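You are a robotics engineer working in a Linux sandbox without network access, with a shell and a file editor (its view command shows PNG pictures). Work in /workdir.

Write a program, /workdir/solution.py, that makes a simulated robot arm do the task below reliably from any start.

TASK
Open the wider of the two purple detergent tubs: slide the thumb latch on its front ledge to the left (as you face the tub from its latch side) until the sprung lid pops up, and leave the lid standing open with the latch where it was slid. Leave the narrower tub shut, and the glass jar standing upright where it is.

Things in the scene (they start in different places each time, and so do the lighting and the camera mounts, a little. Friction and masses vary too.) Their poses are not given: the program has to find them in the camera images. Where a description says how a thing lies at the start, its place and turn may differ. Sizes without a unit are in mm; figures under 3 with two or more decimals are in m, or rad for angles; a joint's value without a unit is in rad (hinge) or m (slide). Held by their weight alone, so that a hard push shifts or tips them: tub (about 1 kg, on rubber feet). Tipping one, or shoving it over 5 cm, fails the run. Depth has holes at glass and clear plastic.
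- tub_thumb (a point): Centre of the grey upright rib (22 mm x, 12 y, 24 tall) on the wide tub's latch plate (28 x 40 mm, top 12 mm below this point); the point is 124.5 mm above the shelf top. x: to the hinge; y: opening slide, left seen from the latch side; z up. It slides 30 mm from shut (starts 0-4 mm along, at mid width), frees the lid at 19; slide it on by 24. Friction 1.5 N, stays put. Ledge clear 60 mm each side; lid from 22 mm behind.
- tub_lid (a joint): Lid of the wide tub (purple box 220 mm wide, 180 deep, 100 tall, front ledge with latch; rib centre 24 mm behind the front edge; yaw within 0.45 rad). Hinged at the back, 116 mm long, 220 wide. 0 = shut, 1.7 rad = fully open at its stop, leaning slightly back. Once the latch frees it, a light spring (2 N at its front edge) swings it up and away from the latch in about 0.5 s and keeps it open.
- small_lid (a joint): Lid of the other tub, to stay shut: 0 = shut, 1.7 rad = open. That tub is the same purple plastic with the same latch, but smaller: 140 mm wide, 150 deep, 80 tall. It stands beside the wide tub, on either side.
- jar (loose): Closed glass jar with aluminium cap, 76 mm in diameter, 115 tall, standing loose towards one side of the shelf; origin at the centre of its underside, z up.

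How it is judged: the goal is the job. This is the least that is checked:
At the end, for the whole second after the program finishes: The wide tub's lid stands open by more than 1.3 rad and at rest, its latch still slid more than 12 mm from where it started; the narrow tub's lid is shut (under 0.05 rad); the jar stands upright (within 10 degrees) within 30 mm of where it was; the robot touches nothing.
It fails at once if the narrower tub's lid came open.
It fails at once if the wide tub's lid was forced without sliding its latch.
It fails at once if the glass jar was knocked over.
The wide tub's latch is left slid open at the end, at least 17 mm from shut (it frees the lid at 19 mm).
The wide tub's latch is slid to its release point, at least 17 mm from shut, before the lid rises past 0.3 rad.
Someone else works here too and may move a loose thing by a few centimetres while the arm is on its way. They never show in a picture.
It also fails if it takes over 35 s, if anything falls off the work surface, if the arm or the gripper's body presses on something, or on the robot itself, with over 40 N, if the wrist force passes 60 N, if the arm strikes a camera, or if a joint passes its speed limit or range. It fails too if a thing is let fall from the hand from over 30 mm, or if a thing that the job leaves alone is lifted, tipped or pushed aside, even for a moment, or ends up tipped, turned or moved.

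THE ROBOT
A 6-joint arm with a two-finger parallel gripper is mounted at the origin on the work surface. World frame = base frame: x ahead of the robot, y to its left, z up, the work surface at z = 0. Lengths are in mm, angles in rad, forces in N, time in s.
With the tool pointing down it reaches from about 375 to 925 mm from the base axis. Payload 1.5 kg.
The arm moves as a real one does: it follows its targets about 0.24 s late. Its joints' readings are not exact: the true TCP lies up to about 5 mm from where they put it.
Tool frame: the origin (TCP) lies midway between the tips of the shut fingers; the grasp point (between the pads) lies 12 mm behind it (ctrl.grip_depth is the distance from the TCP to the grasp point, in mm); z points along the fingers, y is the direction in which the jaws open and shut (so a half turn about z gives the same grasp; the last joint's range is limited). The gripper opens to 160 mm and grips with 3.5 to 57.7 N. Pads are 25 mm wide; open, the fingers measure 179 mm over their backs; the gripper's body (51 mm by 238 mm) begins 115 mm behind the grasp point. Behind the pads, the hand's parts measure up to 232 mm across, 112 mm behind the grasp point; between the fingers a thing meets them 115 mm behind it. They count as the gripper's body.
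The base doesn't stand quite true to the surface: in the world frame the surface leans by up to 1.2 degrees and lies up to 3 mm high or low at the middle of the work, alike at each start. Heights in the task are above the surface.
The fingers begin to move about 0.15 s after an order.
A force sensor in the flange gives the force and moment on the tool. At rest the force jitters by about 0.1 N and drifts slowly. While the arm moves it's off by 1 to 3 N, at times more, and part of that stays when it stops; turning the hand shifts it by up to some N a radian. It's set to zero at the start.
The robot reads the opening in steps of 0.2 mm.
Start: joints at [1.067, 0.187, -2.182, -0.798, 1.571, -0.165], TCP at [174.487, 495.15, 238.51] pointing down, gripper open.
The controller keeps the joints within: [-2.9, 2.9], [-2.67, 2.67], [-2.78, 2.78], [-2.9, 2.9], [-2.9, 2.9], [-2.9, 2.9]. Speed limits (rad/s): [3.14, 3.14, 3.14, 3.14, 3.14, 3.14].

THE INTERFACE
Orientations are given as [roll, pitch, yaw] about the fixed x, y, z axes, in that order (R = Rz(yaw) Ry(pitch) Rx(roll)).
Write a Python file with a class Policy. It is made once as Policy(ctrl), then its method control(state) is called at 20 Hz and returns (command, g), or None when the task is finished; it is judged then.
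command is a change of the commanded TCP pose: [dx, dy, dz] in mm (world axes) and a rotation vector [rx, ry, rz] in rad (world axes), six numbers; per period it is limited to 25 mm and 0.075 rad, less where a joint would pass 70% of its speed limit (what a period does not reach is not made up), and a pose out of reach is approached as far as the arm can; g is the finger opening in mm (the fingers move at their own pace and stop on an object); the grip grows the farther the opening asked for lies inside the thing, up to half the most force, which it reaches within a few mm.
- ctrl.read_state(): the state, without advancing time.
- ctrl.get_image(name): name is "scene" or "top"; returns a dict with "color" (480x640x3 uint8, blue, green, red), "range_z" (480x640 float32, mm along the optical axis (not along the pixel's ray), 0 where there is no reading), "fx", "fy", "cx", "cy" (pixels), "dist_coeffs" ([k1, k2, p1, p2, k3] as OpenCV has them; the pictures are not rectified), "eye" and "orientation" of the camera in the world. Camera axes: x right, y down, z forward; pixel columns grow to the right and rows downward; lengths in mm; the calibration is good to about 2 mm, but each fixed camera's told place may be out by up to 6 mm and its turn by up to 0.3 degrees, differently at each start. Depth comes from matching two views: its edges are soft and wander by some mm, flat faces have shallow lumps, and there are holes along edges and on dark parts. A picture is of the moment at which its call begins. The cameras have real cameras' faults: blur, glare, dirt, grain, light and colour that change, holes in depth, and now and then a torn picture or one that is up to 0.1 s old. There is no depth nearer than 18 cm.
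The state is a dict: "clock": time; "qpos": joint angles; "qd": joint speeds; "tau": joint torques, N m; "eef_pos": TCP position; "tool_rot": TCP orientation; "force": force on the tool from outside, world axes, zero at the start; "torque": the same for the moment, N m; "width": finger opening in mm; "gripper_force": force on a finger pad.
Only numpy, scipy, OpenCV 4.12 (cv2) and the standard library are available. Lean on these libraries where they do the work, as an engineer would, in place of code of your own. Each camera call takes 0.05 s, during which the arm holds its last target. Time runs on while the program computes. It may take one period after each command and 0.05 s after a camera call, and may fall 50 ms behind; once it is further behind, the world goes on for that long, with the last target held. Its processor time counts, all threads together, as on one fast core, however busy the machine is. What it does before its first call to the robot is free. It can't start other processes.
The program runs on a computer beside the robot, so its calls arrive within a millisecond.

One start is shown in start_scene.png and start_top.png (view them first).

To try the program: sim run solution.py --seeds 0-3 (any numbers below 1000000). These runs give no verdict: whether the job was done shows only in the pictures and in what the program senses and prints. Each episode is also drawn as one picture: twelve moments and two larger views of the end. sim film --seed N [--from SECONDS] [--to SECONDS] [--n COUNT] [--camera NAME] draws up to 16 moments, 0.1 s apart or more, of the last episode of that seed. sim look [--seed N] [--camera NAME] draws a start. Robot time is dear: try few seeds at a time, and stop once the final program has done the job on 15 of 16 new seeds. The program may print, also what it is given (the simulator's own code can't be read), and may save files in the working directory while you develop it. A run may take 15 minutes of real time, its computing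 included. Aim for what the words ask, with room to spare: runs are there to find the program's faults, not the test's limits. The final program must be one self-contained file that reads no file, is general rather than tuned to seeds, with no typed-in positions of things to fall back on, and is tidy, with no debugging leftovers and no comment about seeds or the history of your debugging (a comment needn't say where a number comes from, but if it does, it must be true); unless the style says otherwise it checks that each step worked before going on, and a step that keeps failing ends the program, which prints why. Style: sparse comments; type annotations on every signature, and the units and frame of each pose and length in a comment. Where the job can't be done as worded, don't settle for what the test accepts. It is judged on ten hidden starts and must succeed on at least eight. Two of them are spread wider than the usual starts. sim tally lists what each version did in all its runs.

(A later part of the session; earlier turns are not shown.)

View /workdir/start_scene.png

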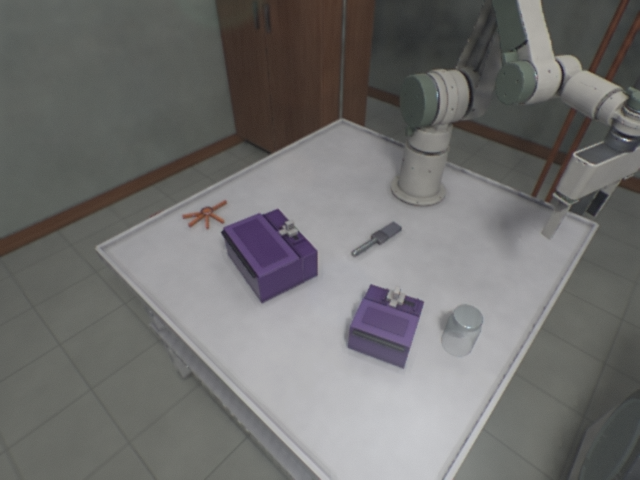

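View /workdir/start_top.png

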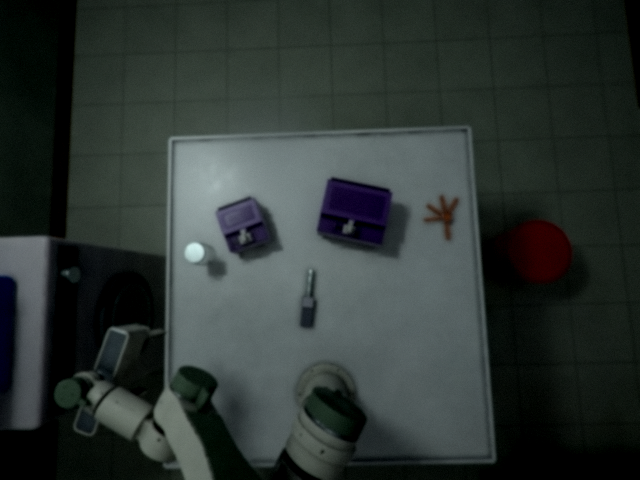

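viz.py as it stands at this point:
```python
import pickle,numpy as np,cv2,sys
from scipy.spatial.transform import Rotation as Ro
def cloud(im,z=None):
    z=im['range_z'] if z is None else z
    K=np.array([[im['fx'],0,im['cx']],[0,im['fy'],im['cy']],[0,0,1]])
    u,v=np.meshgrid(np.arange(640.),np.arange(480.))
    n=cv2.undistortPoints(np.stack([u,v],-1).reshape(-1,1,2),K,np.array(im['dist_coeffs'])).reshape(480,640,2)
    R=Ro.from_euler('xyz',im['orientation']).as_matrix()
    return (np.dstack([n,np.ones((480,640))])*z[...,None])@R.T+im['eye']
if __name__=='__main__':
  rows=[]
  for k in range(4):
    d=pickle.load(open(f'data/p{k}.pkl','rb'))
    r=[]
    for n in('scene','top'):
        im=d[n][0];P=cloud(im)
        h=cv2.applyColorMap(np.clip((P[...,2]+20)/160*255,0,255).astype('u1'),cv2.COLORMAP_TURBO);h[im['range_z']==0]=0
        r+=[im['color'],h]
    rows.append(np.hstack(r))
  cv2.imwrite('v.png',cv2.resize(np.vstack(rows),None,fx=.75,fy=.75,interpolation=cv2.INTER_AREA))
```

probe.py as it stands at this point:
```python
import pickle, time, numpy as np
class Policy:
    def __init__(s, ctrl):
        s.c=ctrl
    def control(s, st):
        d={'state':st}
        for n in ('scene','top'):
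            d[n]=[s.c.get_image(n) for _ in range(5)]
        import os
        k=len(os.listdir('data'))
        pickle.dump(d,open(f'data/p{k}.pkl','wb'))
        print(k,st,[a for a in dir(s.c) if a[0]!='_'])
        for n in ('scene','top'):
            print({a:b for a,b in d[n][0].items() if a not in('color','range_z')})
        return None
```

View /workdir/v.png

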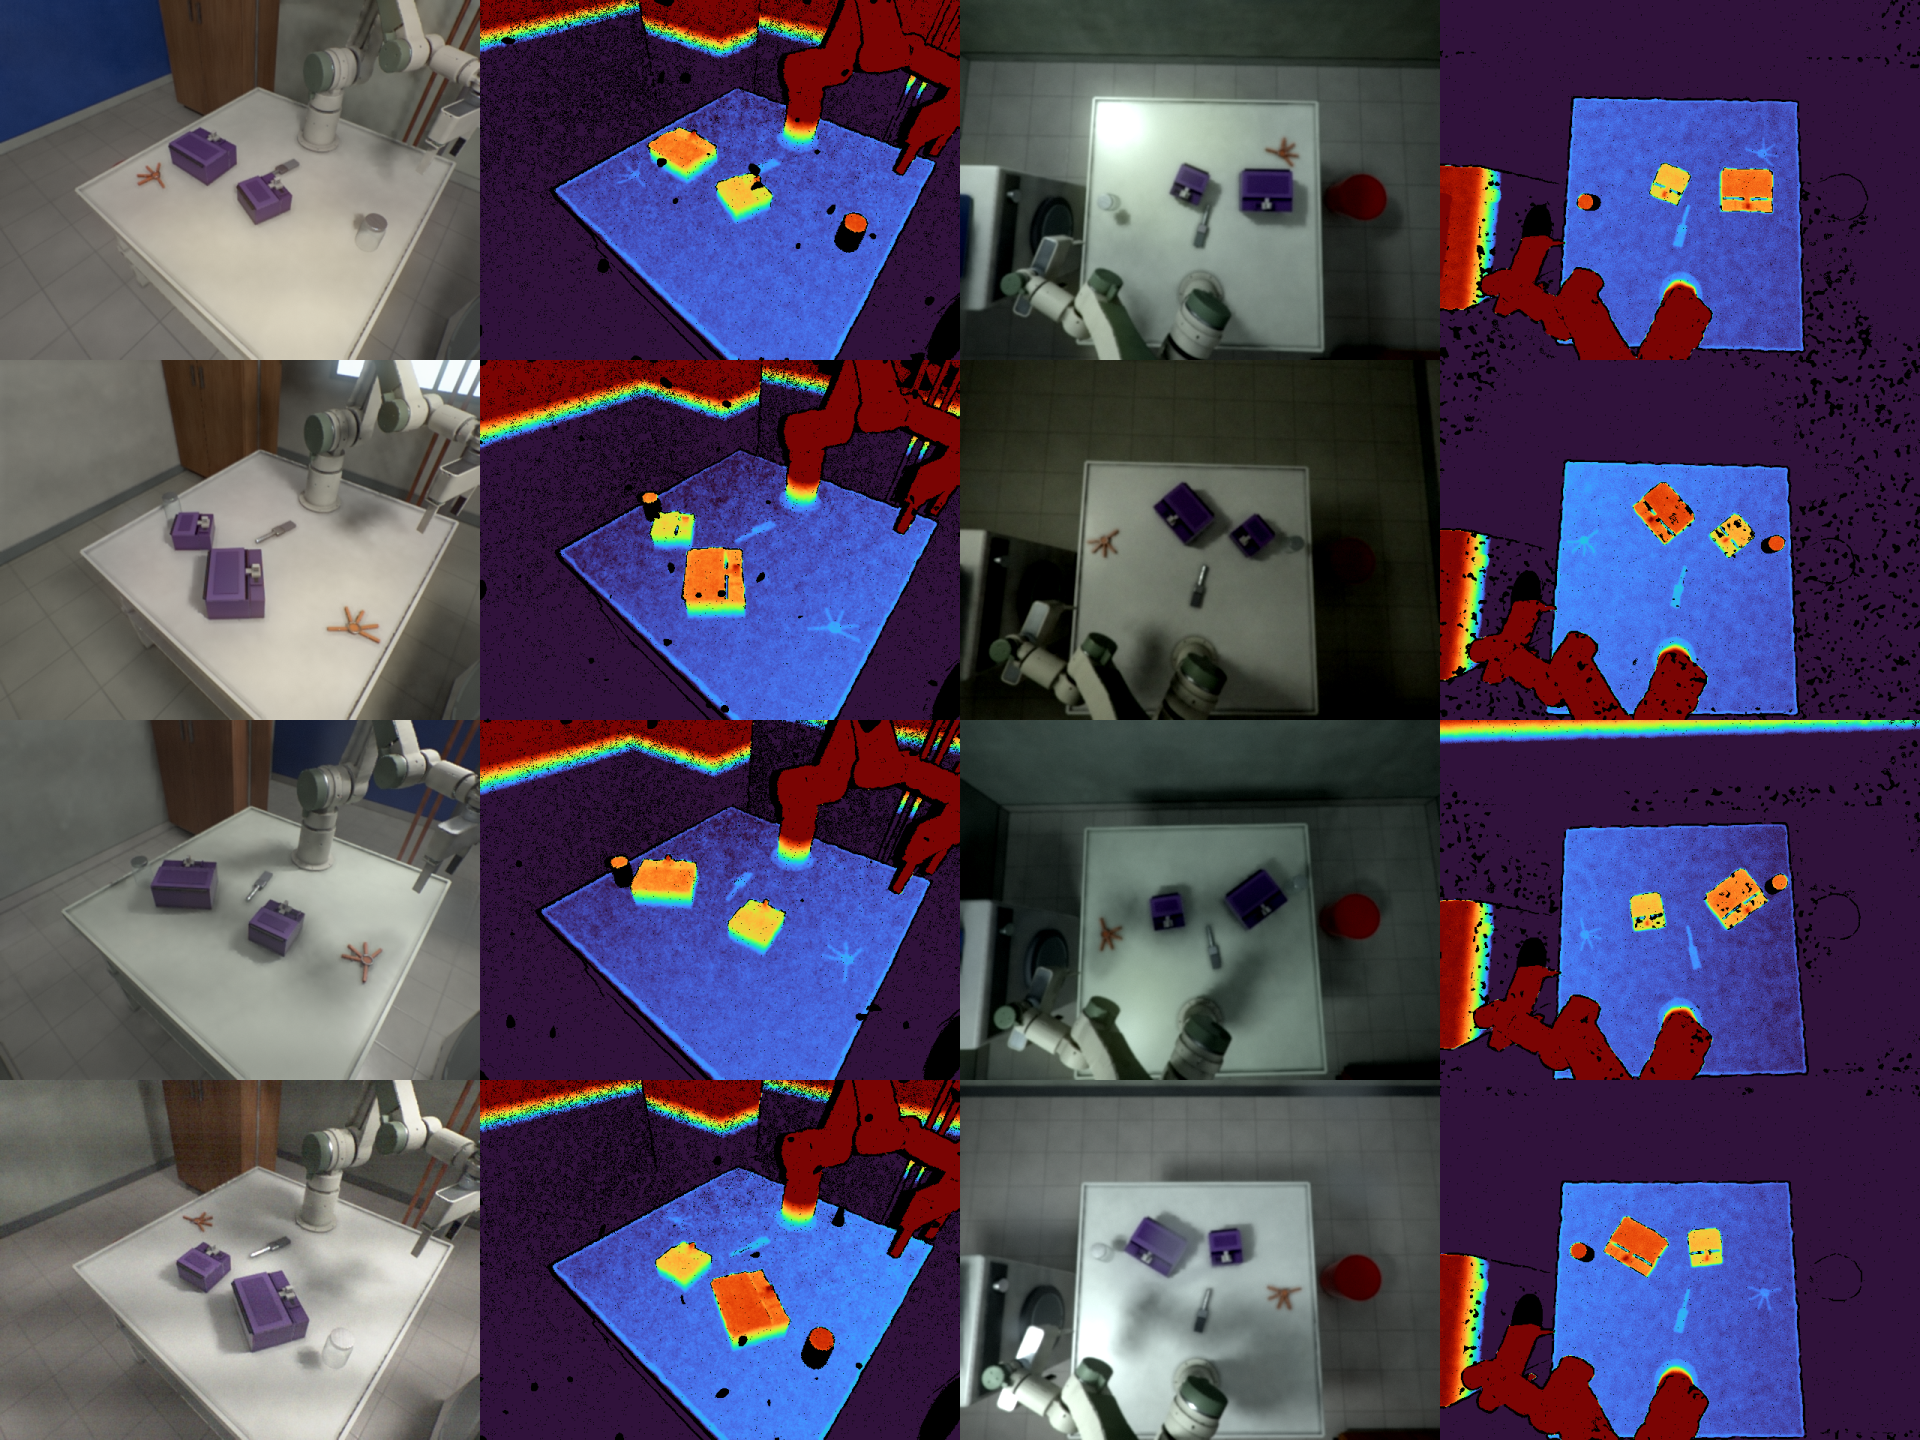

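```bash
cd /workdir; cat > viz2.py <<'E'
from viz import *
rows=[]
for k in range(4):
    d=pickle.load(open(f'data/p{k}.pkl','rb'))
    r=[]
    for n in('scene','top'):
        ims=d[n]
        col=np.mean([i['color'] for i in ims],0).astype('u1')
        Z=np.array([i['range_z'] for i in ims]);z=np.where((Z>0).any(0),Z.sum(0)/np.maximum((Z>0).sum(0),1),0)
        P=cloud(ims[0],z)
        hsv=cv2.cvtColor(col,cv2.COLOR_BGR2HSV)
        m=(hsv[...,0]>115)&(hsv[...,0]<155)&(hsv[...,1]>60)&(P[...,2]>60)&(P[...,2]<140)&(z>0)&(P[...,0]>200)&(abs(P[...,1])<550)
        nn,l,s,c=cv2.connectedComponentsWithStats(cv2.morphologyEx(m.astype('u1'),cv2.MORPH_CLOSE,np.ones((5,5))))
        j=1+np.argmax(s[1:,4]);u,v=c[j].astype(int);w=60 if n=='scene' else 48
        h=cv2.applyColorMap(np.clip((P[...,2]-70)/75*255,0,255).astype('u1'),cv2.COLORMAP_TURBO);h[z==0]=0
        col=(255*(col/255.)**.6).astype('u1')
        for a in(col,h): r.append(cv2.resize(a[v-w:v+w,u-w:u+w],(480,480),interpolation=cv2.INTER_NEAREST))
    rows.append(np.hstack(r))
cv2.imwrite('v.png',np.vstack(rows))
E
python3 viz2.py; sim look --seed 0 --camera foo
```

View /workdir/v.png

```text
refused: cameras: scene, top
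```

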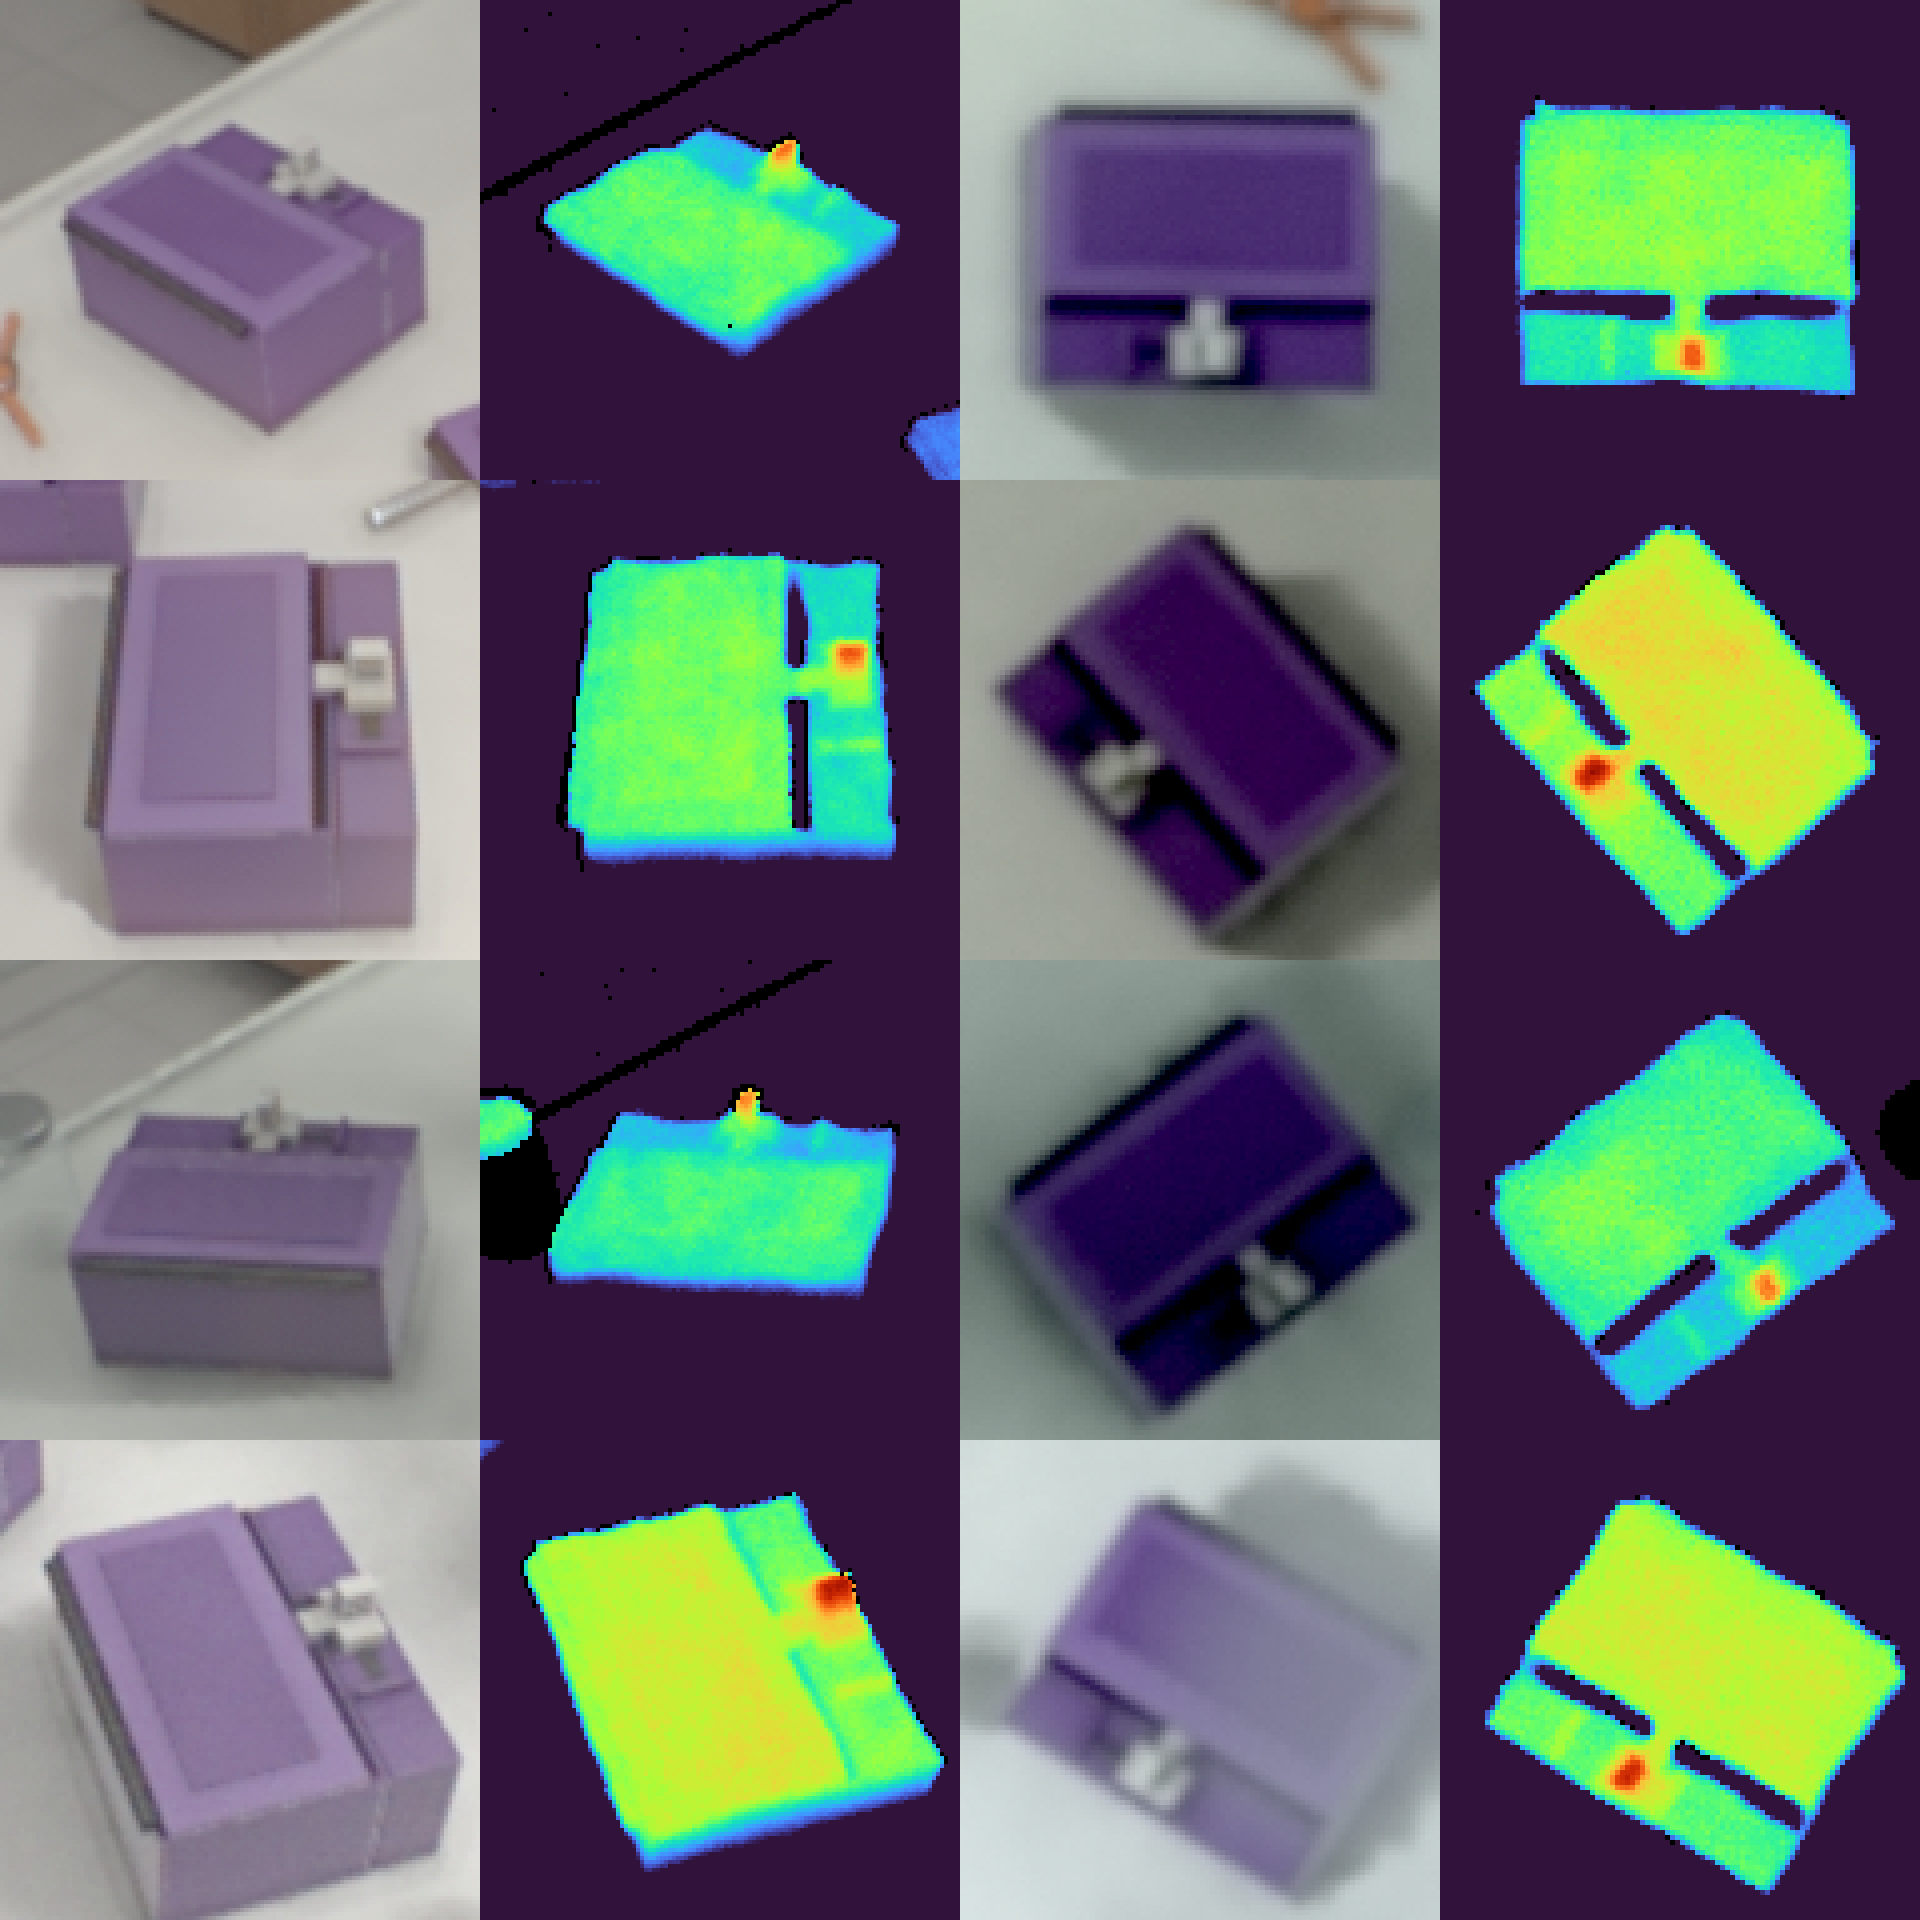

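```bash
cd /workdir; cat > perc.py <<'E'
from viz import *
import time
from scipy.optimize import least_squares
def fuse(ims):
    Z=np.sort(np.array([i['range_z'] for i in ims]),0); n=(Z>0).sum(0)
    idx=np.minimum(len(ims)-n+n//2,len(ims)-1)
    return np.take_along_axis(Z,idx[None],0)[0]
def plane(P,z):
    Q=P[::4,::4][z[::4,::4]>0]; r=np.hypot(Q[:,0],Q[:,1])
    Q=Q[(abs(Q[:,2])<35)&(Q[:,0]>150)&(r<950)]
    A=np.c_[Q[:,:2],np.ones(len(Q))]; k=np.ones(len(Q),bool)
    for t in(12,6,4,4):
        c=np.linalg.lstsq(A[k],Q[k,2],rcond=None)[0]; k=abs(A@c-Q[:,2])<t
    return c
def find(P,z,c):
    H=P[...,2]-P[...,:2]@c[:2]-c[2]
    m=(z>0)&(H>94)&(H<116)&(P[...,0]>200)&(np.hypot(P[...,0],P[...,1])<1100)
    xy=P[m][:,:2]; o=np.array([0,-1100]);ij=((xy-o)/4).astype(int)
    g=np.zeros((280,552),'u1');g[ij[:,0],ij[:,1]]=1
    g=cv2.morphologyEx(g,cv2.MORPH_CLOSE,np.ones((7,7)));g=cv2.morphologyEx(g,cv2.MORPH_OPEN,np.ones((3,3)))
    n,l,s,_=cv2.connectedComponentsWithStats(g)
    j=1+np.argmax(s[1:,4]); pts=xy[l[ij[:,0],ij[:,1]]==j]
    (cx,cy),(a,b),ang=cv2.minAreaRect(pts.astype('f4'))
    yaw=np.radians(ang)+(0 if a<b else np.pi/2); yaw=(yaw+np.pi/2)%np.pi-np.pi/2
    R=np.array([[np.cos(yaw),-np.sin(yaw)],[np.sin(yaw),np.cos(yaw)]])
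    L=(P[...,:2]-[cx,cy])@R
    rm=(z>0)&(H>124)&(H<145)&(abs(L[...,0]+66)<30)&(abs(L[...,1])<45)
    lid=(z>0)&(abs(L[...,0]-30)<40)&(abs(L[...,1])<80)&(H>90)
    led=(z>0)&(abs(L[...,0]+68)<12)&(abs(L[...,1]+65)<30)&(H>90)
    print(np.round([cx,cy,min(a,b),max(a,b),np.degrees(yaw)],1),'rib',L[rm].mean(0).round(1),rm.sum(),P[rm].mean(0).round(1),'lid',np.median(H[lid]).round(1),np.median(P[lid][:,2]).round(1),'ledge',np.median(H[led]).round(1),'plane',(c*[1000,1000,1]).round(1),(c@[600,0,1]).round(1))
    return L,H
if __name__=='__main__':
  import matplotlib; matplotlib.use('Agg'); import matplotlib.pyplot as plt
  f,ax=plt.subplots(4,2,figsize=(14,22))
  for k in range(4):
    d=pickle.load(open(f'data/p{k}.pkl','rb'))
    for i,n in enumerate(('scene','top')):
        z=fuse(d[n]);P=cloud(d[n][0],z);L,H=find(P,z,plane(P,z))
        m=(abs(L)<130).all(-1)&(H>60)&(H<150)
        ax[k,i].scatter(*L[m].T,c=H[m],s=14,cmap='turbo',vmin=80,vmax=140);ax[k,i].set_aspect(1);ax[k,i].grid()
  plt.tight_layout();plt.savefig('v.png',dpi=80)
E
python3 perc.py
```

```text
Traceback (most recent call last):
  File "/workdir/perc.py", line 33, in <module>
    import matplotlib; matplotlib.use('Agg'); import matplotlib.pyplot as plt
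    ^^^^^^^^^^^^^^^^^
ModuleNotFoundError: No module named 'matplotlib'
```

```bash
cd /workdir; python3 - <<'E'
s=open('perc.py').read()
s=s[:s.index("if __name__")]+'''
def scat(xy,v,lo,hi,half=130,S=480):
    im=np.zeros((S,S,3),'u1');c=cv2.applyColorMap(np.clip((v-lo)/(hi-lo)*255,0,255).astype('u1')[:,None],cv2.COLORMAP_TURBO)[:,0]
    k=S/2/half
    for i in np.argsort(v): cv2.circle(im,(int(S/2+xy[i,0]*k),int(S/2-xy[i,1]*k)),2,c[i].tolist(),-1)
    return im
if __name__=='__main__':
  rows=[[],[]]
  for k in range(4):
    d=pickle.load(open(f'data/p{k}.pkl','rb'))
    for i,n in enumerate(('scene','top')):
        z=fuse(d[n]);P=cloud(d[n][0],z);L,H=find(P,z,plane(P,z))
        m=(abs(L)<130).all(-1)&(H>60)&(H<150)
        im=scat(L[m],H[m],80,140);q=240/130
        cv2.rectangle(im,(int(240-90*q),int(240-110*q)),(int(240+90*q),int(240+110*q)),(255,255,255))
        cv2.rectangle(im,(int(240-77*q),int(240-6*q)),(int(240-55*q),int(240+6*q)),(255,255,255))
        rows[i].append(im)
  cv2.imwrite('v.png',np.vstack([np.hstack(r) for r in rows]))
'''
open('perc.py','w').write(s)
E
python3 perc.py
```

View /workdir/v.png

```text
[ 4.793e+02 -2.916e+02  1.905e+02  2.391e+02 -1.000e-01] rib [-68.   11.7] 26 [ 411.3 -279.8  122.5] lid 109.7 101.8 ledge 98.2 plane [ 3.2  8.3 -7.1] -5.1
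[ 4.810e+02 -2.892e+02  1.837e+02  2.214e+02  2.000e-01] rib [-72.8   5.5] 30 [ 408.3 -284.1  125.2] lid 110.7 104.8 ledge 102.0 plane [ 1.7  6.6 -4.8] -3.8
[659.7  58.8 187.7 230.8 -48.6] rib [-72.3   6.9] 44 [617.1 117.7 124.7] lid 109.6 103.1 ledge 100.4 plane [ 2.3 15.6 -8.7] -7.3
[670.   59.  186.6 225.4 -48.3] rib [-70.6   0.8] 30 [623.6 112.3 135.3] lid 110.1 113.9 ledge 99.6 plane [ 4.6 10.5  0.4] 3.2
[ 542.2 -264.1  197.6  228.5   36. ] rib [-63.9   2.4] 26 [ 489.1 -299.8  120.5] lid 110.0 99.9 ledge 100.5 plane [ 2.  12.9 -8.1] -6.9
[ 539.8 -253.7  185.   226.1   35.6] rib [-71.9   1.4] 30 [ 480.5 -294.3  121. ] lid 110.6 101.1 ledge 100.2 plane [ 0.3 15.4 -5.9] -5.7
[590.1 170.9 185.7 231.2 -30.6] rib [-68.7   5.8] 61 [533.9 210.9 134.4] lid 110.2 112.1 ledge 100.4 plane [-2.7 13.7  1.4] -0.2
[604.8 175.1 188.2 221.3 -32.5] rib [-72.9  -2.7] 33 [541.9 212.  131.5] lid 110.7 111.4 ledge 100.3 plane [ 1.2 11.7 -1.9] -1.1
```

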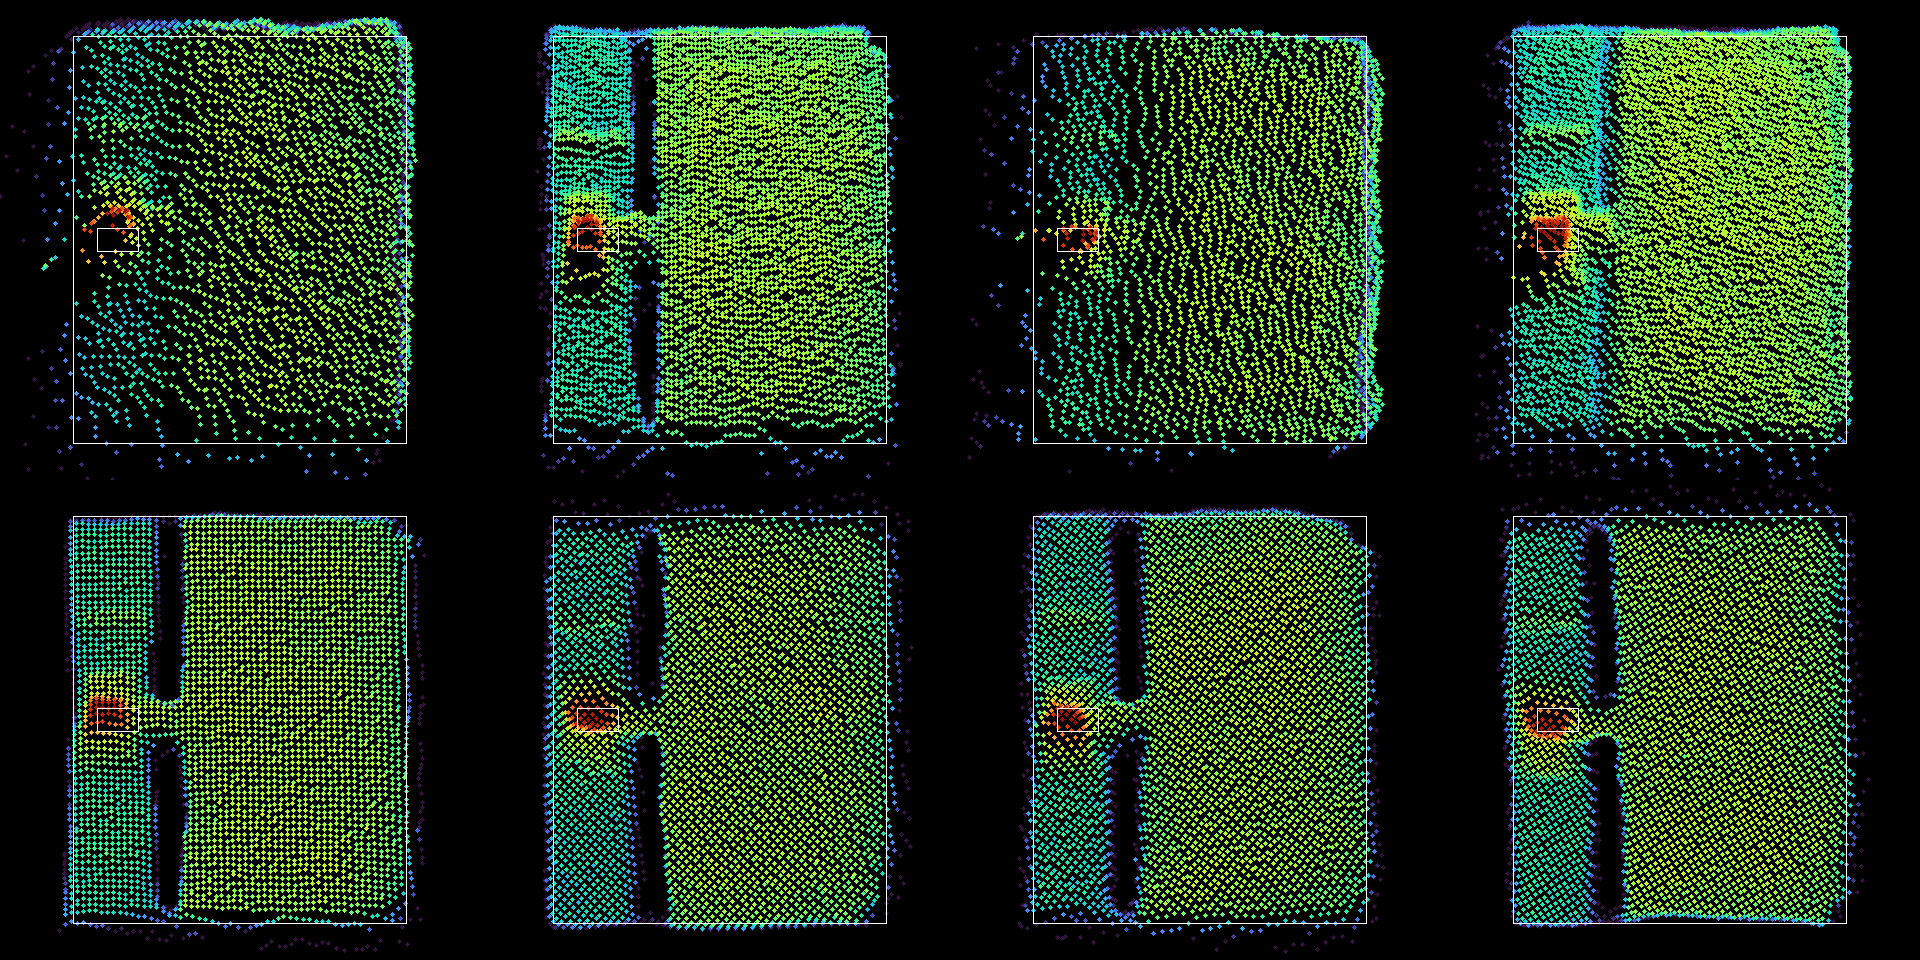

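```bash
cd /workdir; python3 - <<'E'
v=open('viz.py').read(); v=v[:v.index("if __name__")]
p=open('perc.py').read(); p=p[p.index('def fuse'):p.index('def scat')].replace("return L,H","return P[rm].mean(0),yaw,np.median(P[lid][:,2])")
open('exp.py','w').write(v+p+'''
class Policy:
    def __init__(s,c): s.c=c; s.g=s.run(); s.log=[]; s.d={}; s.w=0.; s.ph=''
    def control(s,st):
        s.st=st; s.log.append((s.ph,st))
        a=next(s.g,None)
        if a is None:
            s.d['log']=s.log; pickle.dump(s.d,open('data/e%d.pkl'%int(s.d['scene0'][0]['eye'][0]),'wb')); return None
        return a,s.w
    def snap(s,k,n=3,cams=('scene','top')):
        for c in cams: s.d[c+k]=[s.c.get_image(c) for _ in range(n)]
        s.d['st'+k]=s.c.read_state()
    def move(s,p,R,v=300):
        for it in range(3):
            p0=s.st['eef_pos'];rv=(R*Ro.from_euler('xyz',s.st['tool_rot']).inv()).as_rotvec()
            print(round(s.st['clock'],2),'err',(p-p0).round(1),rv.round(3))
            if np.linalg.norm(p-p0)<1: break
            cyl=lambda q:np.array([np.hypot(q[0],q[1]),np.arctan2(q[1],q[0]),q[2]])
            n=int(max(np.linalg.norm(p-p0)/v,np.linalg.norm(rv)/.8,.2)*1.5*20)
            t=np.linspace(0,1,n+1);t=t*t*(3-2*t);C=cyl(p0)+t[:,None]*(cyl(p)-cyl(p0))
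            X=np.c_[C[:,0]*np.cos(C[:,1]),C[:,0]*np.sin(C[:,1]),C[:,2]]
            for dx,dt in zip(np.diff(X,axis=0),np.diff(t)): yield np.r_[dx,rv*dt]
            for _ in range(12): yield np.zeros(6)
    def run(s):
        s.snap('0');r=[]
        for c in('scene','top'):
            z=fuse(s.d[c+'0']);P=cloud(s.d[c+'0'][0],z);r.append(find(P,z,plane(P,z)))
        rib=(r[0][0]+r[1][0])/2;yaw=(r[0][1]+r[1][1])/2;rib[2]=(r[0][2]+r[1][2])/2+14.5
        s.d['rib']=rib;s.d['yaw']=yaw
        T=Ro.from_euler('z',yaw);R=Ro.from_euler('xyz',[np.pi,0,yaw])
        yield np.zeros(6)
        s.ph='go';yield from s.move(rib+T.apply([-3,-35,100]),R)
        s.snap('1')
        s.ph='hov';yield from s.move(rib+T.apply([-3,-35,40]),R,100)
        s.snap('2')
        s.ph='down';yield from s.move(rib+T.apply([-3,-35,0]),R,50)
        s.snap('3')
        s.ph='push';ey=T.apply([0,1,0]);f0=s.st['force'];s.d['film']=[]
        for i in range(130):
            yield np.r_[ey*.4,0,0,0]
            if i%5==0 and i>50: s.d['film'].append((s.c.read_state(),s.c.get_image('scene')))
            if np.linalg.norm(s.st['force']-f0)>5: print('force stop');break
        s.ph='hold'
        for _ in range(10): yield np.zeros(6)
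        s.snap('4')
        s.ph='back';yield from s.move(s.st['eef_pos']-8*ey,R,50)
        yield from s.move(s.st['eef_pos']+T.apply([-40,0,100]),R,200)
        s.snap('5')
''')
E
sim run exp.py --seeds 1-2; ls data pics
```

```text
seed 1: stopped at 19.87 s: the program stopped with an error, or used up its computing time (19.87 s, 0.17 s of it while the program computed)
  peaks (forces smoothed over 0.04 s; joint_speed as a share of its limit): {'wrist_N': 5.01, 'joint_speed': 0.19}
  printed:
    Traceback (most recent call last):
      File "/workdir/exp.py", line 46, in control
        s.d['log']=s.log; pickle.dump(s.d,open('data/e%d.pkl'%int(s.d['scene0'][0]['eye'][0]),'wb')); return None
                          ~~~~~~~~~~~^^^^^^^^^^^^^^^^^^^^^^^^^^^^^^^^^^^^^^^^^^^^^^^^^^^^^^^^^^^^^^^
    OSError: [Errno 27] File too large
    [ 542.7 -263.8  198.9  229.4   36.1] rib [-64.   3.] 26 [ 489.3 -299.   119.9] lid 110.0 99.8 ledge 99.8 plane [ 2.2 12.8 -8.2] -6.9
    [ 539.8 -252.9  183.9  223.7   35.9] rib [-72.5   1.7] 29 [ 480.1 -294.   121.6] lid 110.1 100.7 ledge 100.3 plane [ 0.5 15.3 -6. ] -5.7
    0.52 err [ 331.4 -816.2  -16.3] [ 0.014 -0.014 -0.604]
    5.52 err [-3.3 -5.9 -7.5] [-0.009  0.017 -0.001]
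    6.42 err [ 0.1  0.3 -0.1] [0. 0. 0.]
    6.42 err [  0.1   0.3 -60.1] [0. 0. 0.]
    8.22 err [ 0.1  0.4 -0.3] [0.    0.    0.001]
    8.22 err [  0.1   0.4 -40.3] [0.    0.    0.001]
    10.32 err [-0.1 -0.3  0.2] [-0.    -0.    -0.001]
    force stop
    16.97 err [ 4.7 -6.5  0. ] [ 0.001 -0.001 -0.   ]
    18.17 err [-0.2 -0.9  0.2] [-0.002  0.001 -0.   ]
    18.17 err [-32.4 -23.5 100. ] [-0.002  0.001 -0.   ]
    19.57 err [ 0.1 -0.1  0.8] [-0.001 -0.001 -0.   ]
seed 2: stopped at 20.70 s: the program stopped with an error, or used up its computing time (20.7 s, 0.15 s of it while the program computed)
  peaks (forces smoothed over 0.04 s; joint_speed as a share of its limit): {'wrist_N': 1.36, 'joint_speed': 0.13}; upsets: ['tub was moved 19 mm at 6.9 s']
  printed:
    Traceback (most recent call last):
      File "/workdir/exp.py", line 46, in control
        s.d['log']=s.log; pickle.dump(s.d,open('data/e%d.pkl'%int(s.d['scene0'][0]['eye'][0]),'wb')); return None
                          ~~~~~~~~~~~^^^^^^^^^^^^^^^^^^^^^^^^^^^^^^^^^^^^^^^^^^^^^^^^^^^^^^^^^^^^^^^
    OSError: [Errno 27] File too large
    [661.1  59.  186.5 230.4 -48. ] rib [-72.8   6.2] 44 [617.  117.4 124.4] lid 109.6 103.0 ledge 100.4 plane [ 2.1 15.8 -8.6] -7.3
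    [670.9  58.8 187.6 223.9 -48.7] rib [-70.8   0.8] 32 [624.7 112.5 135. ] lid 109.9 113.9 ledge 99.4 plane [ 4.6 10.7  0.4] 3.2
    0.5 err [ 421.3 -395.7   -8.1] [ 1.000e-03 -2.300e-02 -2.076e+00]
    4.95 err [-3.  -5.8 -7.5] [ 0.016  0.01  -0.001]
    5.85 err [-0.1  0.2 -0.1] [0. 0. 0.]
    5.85 err [ -0.1   0.2 -60.1] [0. 0. 0.]
    7.65 err [-0.1  0.2 -0.3] [-0.  0.  0.]
    7.65 err [ -0.1   0.2 -40.3] [-0.  0.  0.]
    9.75 err [ 0.1 -0.1  0.2] [-0. -0. -0.]
    17.8 err [-6.  -5.3  0. ] [ 0.    -0.001 -0.   ]
    19.0 err [-0.1 -0.1  0. ] [-0. -0. -0.]
    19.0 err [-26.6  29.9 100. ] [-0. -0. -0.]
    20.4 err [0.3 0.3 0.8] [ 0.    -0.001  0.   ]
seed 1 drawn, picture: /workdir/pics/film_6_1.png
seed 2 drawn, picture: /workdir/pics/film_6_2.png
2 run
data:
e1083.pkl
e1100.pkl
p0.pkl
p1.pkl
p2.pkl
p3.pkl

pics:
film_6_1.png
film_6_2.png
```

```bash
cd /workdir; ls -l data; sim film --seed 1 --from 9 --to 19 --n 6 --camera scene
```

View /workdir/pics/film_6_1.png

View /workdir/pics/film_6_2.png

```text
total 215104
-rw-r--r-- 1 agent agent 67108864 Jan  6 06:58 e1083.pkl
-rw-r--r-- 1 agent agent 67108864 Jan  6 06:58 e1100.pkl
-rw-r--r-- 1 agent agent 21508145 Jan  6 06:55 p0.pkl
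-rw-r--r-- 1 agent agent 21508145 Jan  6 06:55 p1.pkl
-rw-r--r-- 1 agent agent 21508145 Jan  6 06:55 p2.pkl
-rw-r--r-- 1 agent agent 21508145 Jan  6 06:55 p3.pkl
picture: /workdir/pics/part_0_1.png
```

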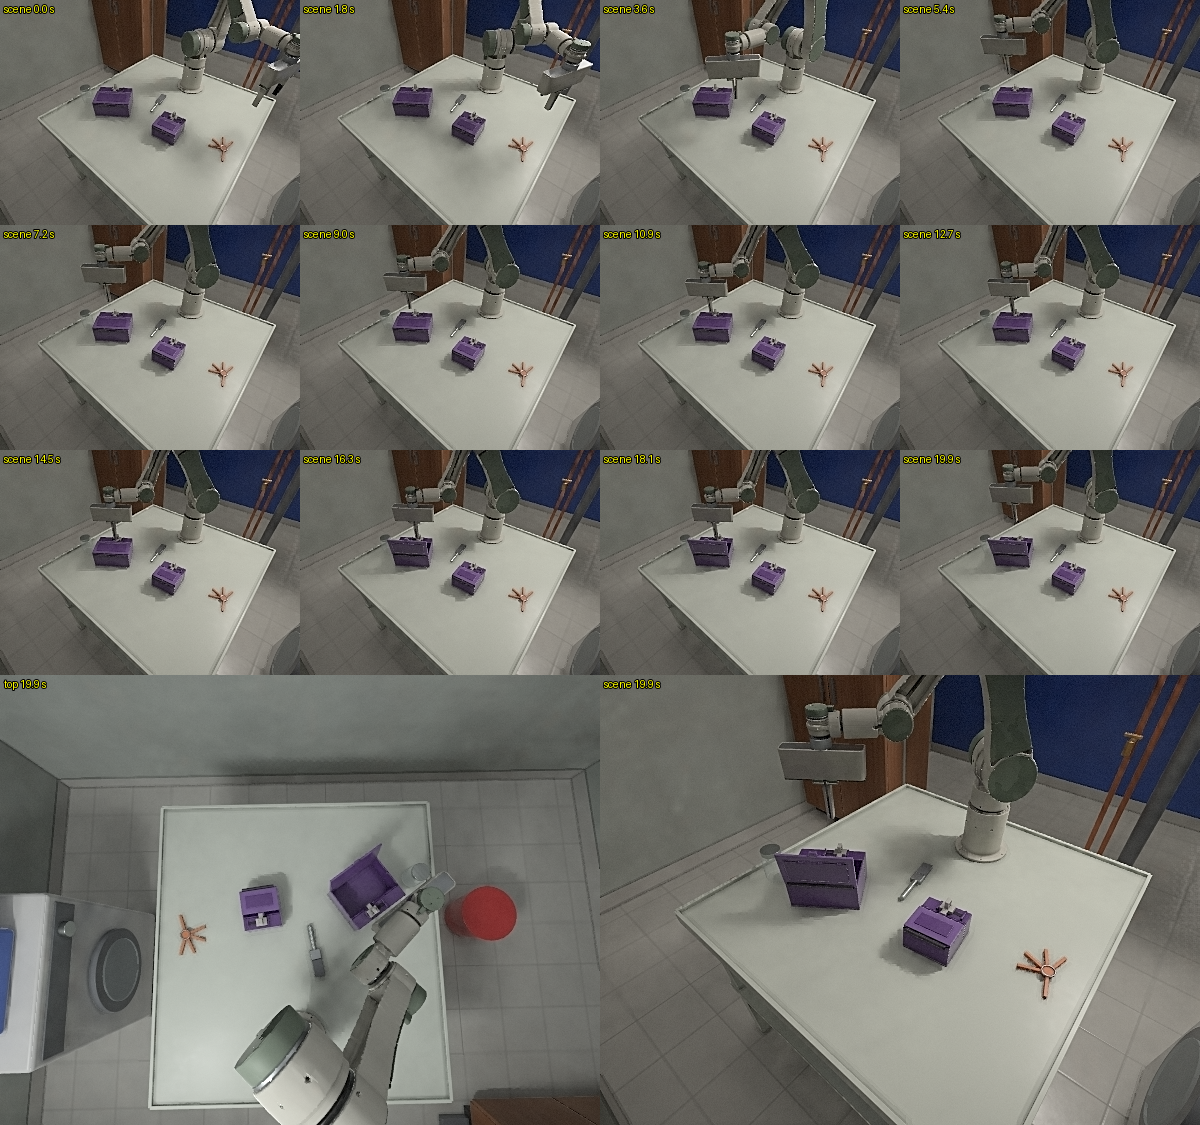

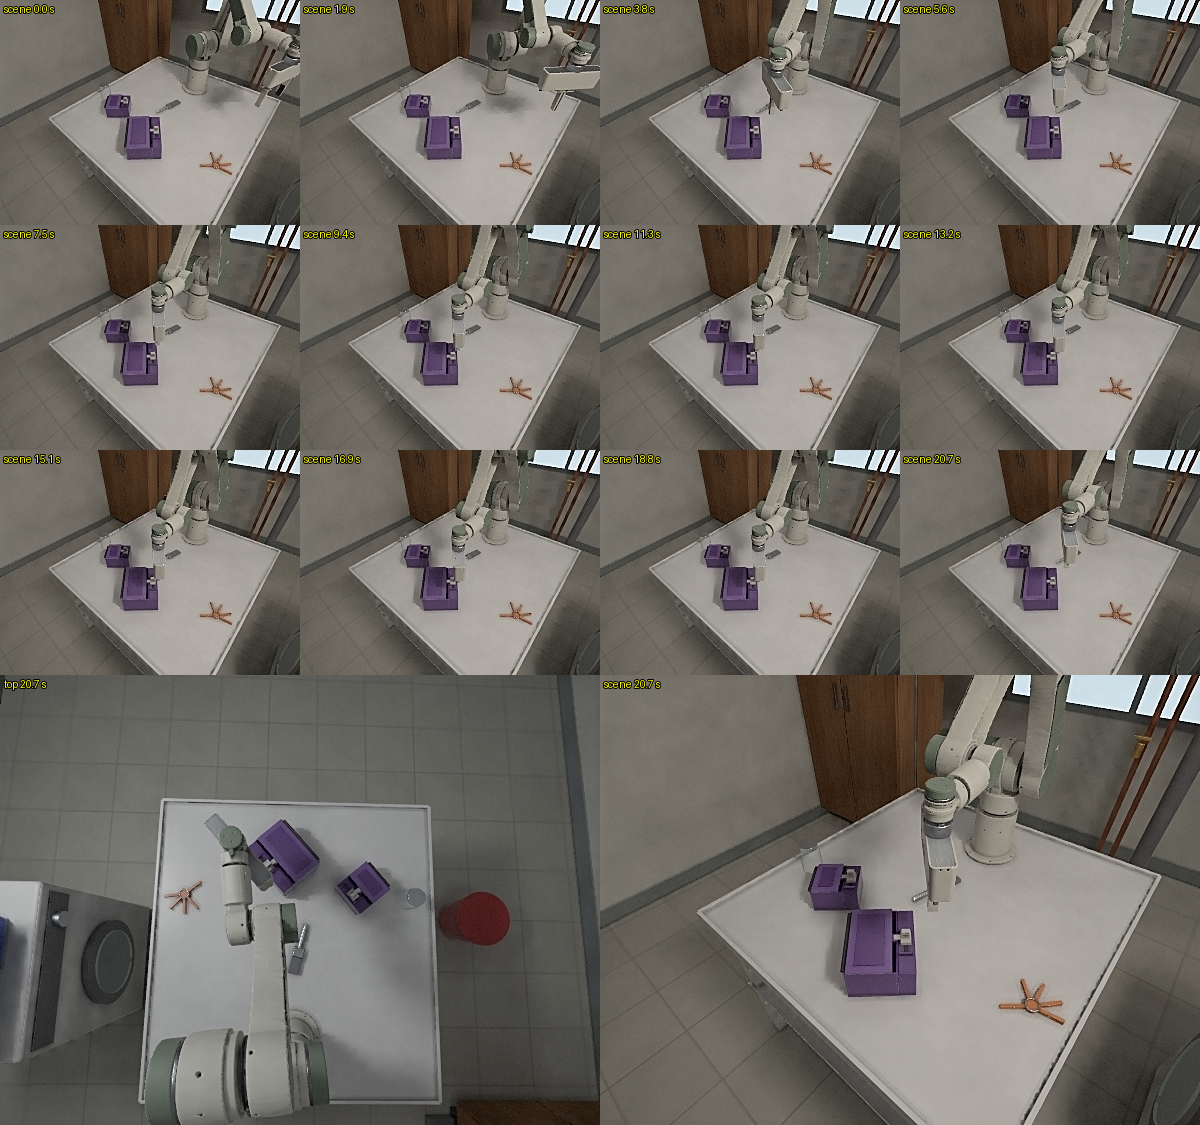

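```bash
cd /workdir; cat > rec.py <<'E'
import pickle,io
for f in('e1083','e1100'):
    u=pickle._Unpickler(open(f'data/{f}.pkl','rb'))
    try:u.load()
    except Exception as e:print(repr(e))
    items=u.metastack[1]
    d=dict(zip(items[::2],items[1::2]));print(d.keys())
    pickle.dump(d,open(f'data/r{f}.pkl','wb'))
E
python3 rec.py; rm data/e1*.pkl; cat > v3.py <<'E'
from perc import *
def proj(im,p):
    K=np.array([[im['fx'],0,im['cx']],[0,im['fy'],im['cy']],[0,0,1]]);R=Ro.from_euler('xyz',im['orientation']).as_matrix()
    return cv2.projectPoints(((np.atleast_2d(p)-im['eye'])@R),np.zeros(3),np.zeros(3),K,im['dist_coeffs'])[0][:,0]
if __name__=='__main__':
  rows=[]
  for f in('re1083','re1100'):
    d=pickle.load(open(f'data/{f}.pkl','rb'));r=[];r2=[]
    for k in '123':
        ims=d['scene'+k];z=fuse(ims);P=cloud(ims[0],z);t=d['st'+k]['eef_pos'];u,v=proj(ims[0],t)[0].astype(int);w=50
        col=np.mean([i['color'] for i in ims],0).astype('u1')
        h=cv2.applyColorMap(np.clip((P[...,2]-t[2]+40)/160*255,0,255).astype('u1'),cv2.COLORMAP_TURBO);h[z==0]=0
        for a in(col,h):
            a=cv2.resize(a[v-w:v+w,u-w:u+w],(320,320),interpolation=cv2.INTER_NEAREST);cv2.circle(a,(160,160),2,(0,0,255));r.append(a)
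        L=Ro.from_euler('xyz',d['st'+k]['tool_rot']).inv().apply(P[z>0]-t)*[1,-1,-1]
        L=L[(abs(L[:,0])<60)&(abs(L[:,1])<130)&(L[:,2]>-40)&(L[:,2]<170)]
        r2+=[scat(L[:,[0,2]]-[0,60],L[:,1],-40,40,110,320),scat(L[:,[1,2]]-[0,60],L[:,0],-40,40,110,320)]
    rows+=[np.hstack(r),np.hstack(r2)]
  cv2.imwrite('v.png',np.vstack(rows))
E
python3 v3.py
```

View /workdir/v.png

```text
EOFError()
dict_keys(['scene0', 'top0', 'st0', 'rib', 'yaw', 'scene1', 'top1', 'st1', 'scene2', 'top2', 'st2', 'scene3', 'top3', 'st3', 'film'])
EOFError()
dict_keys(['scene0', 'top0', 'st0', 'rib', 'yaw', 'scene1', 'top1', 'st1', 'scene2', 'top2', 'st2', 'scene3', 'top3', 'st3', 'film'])
```

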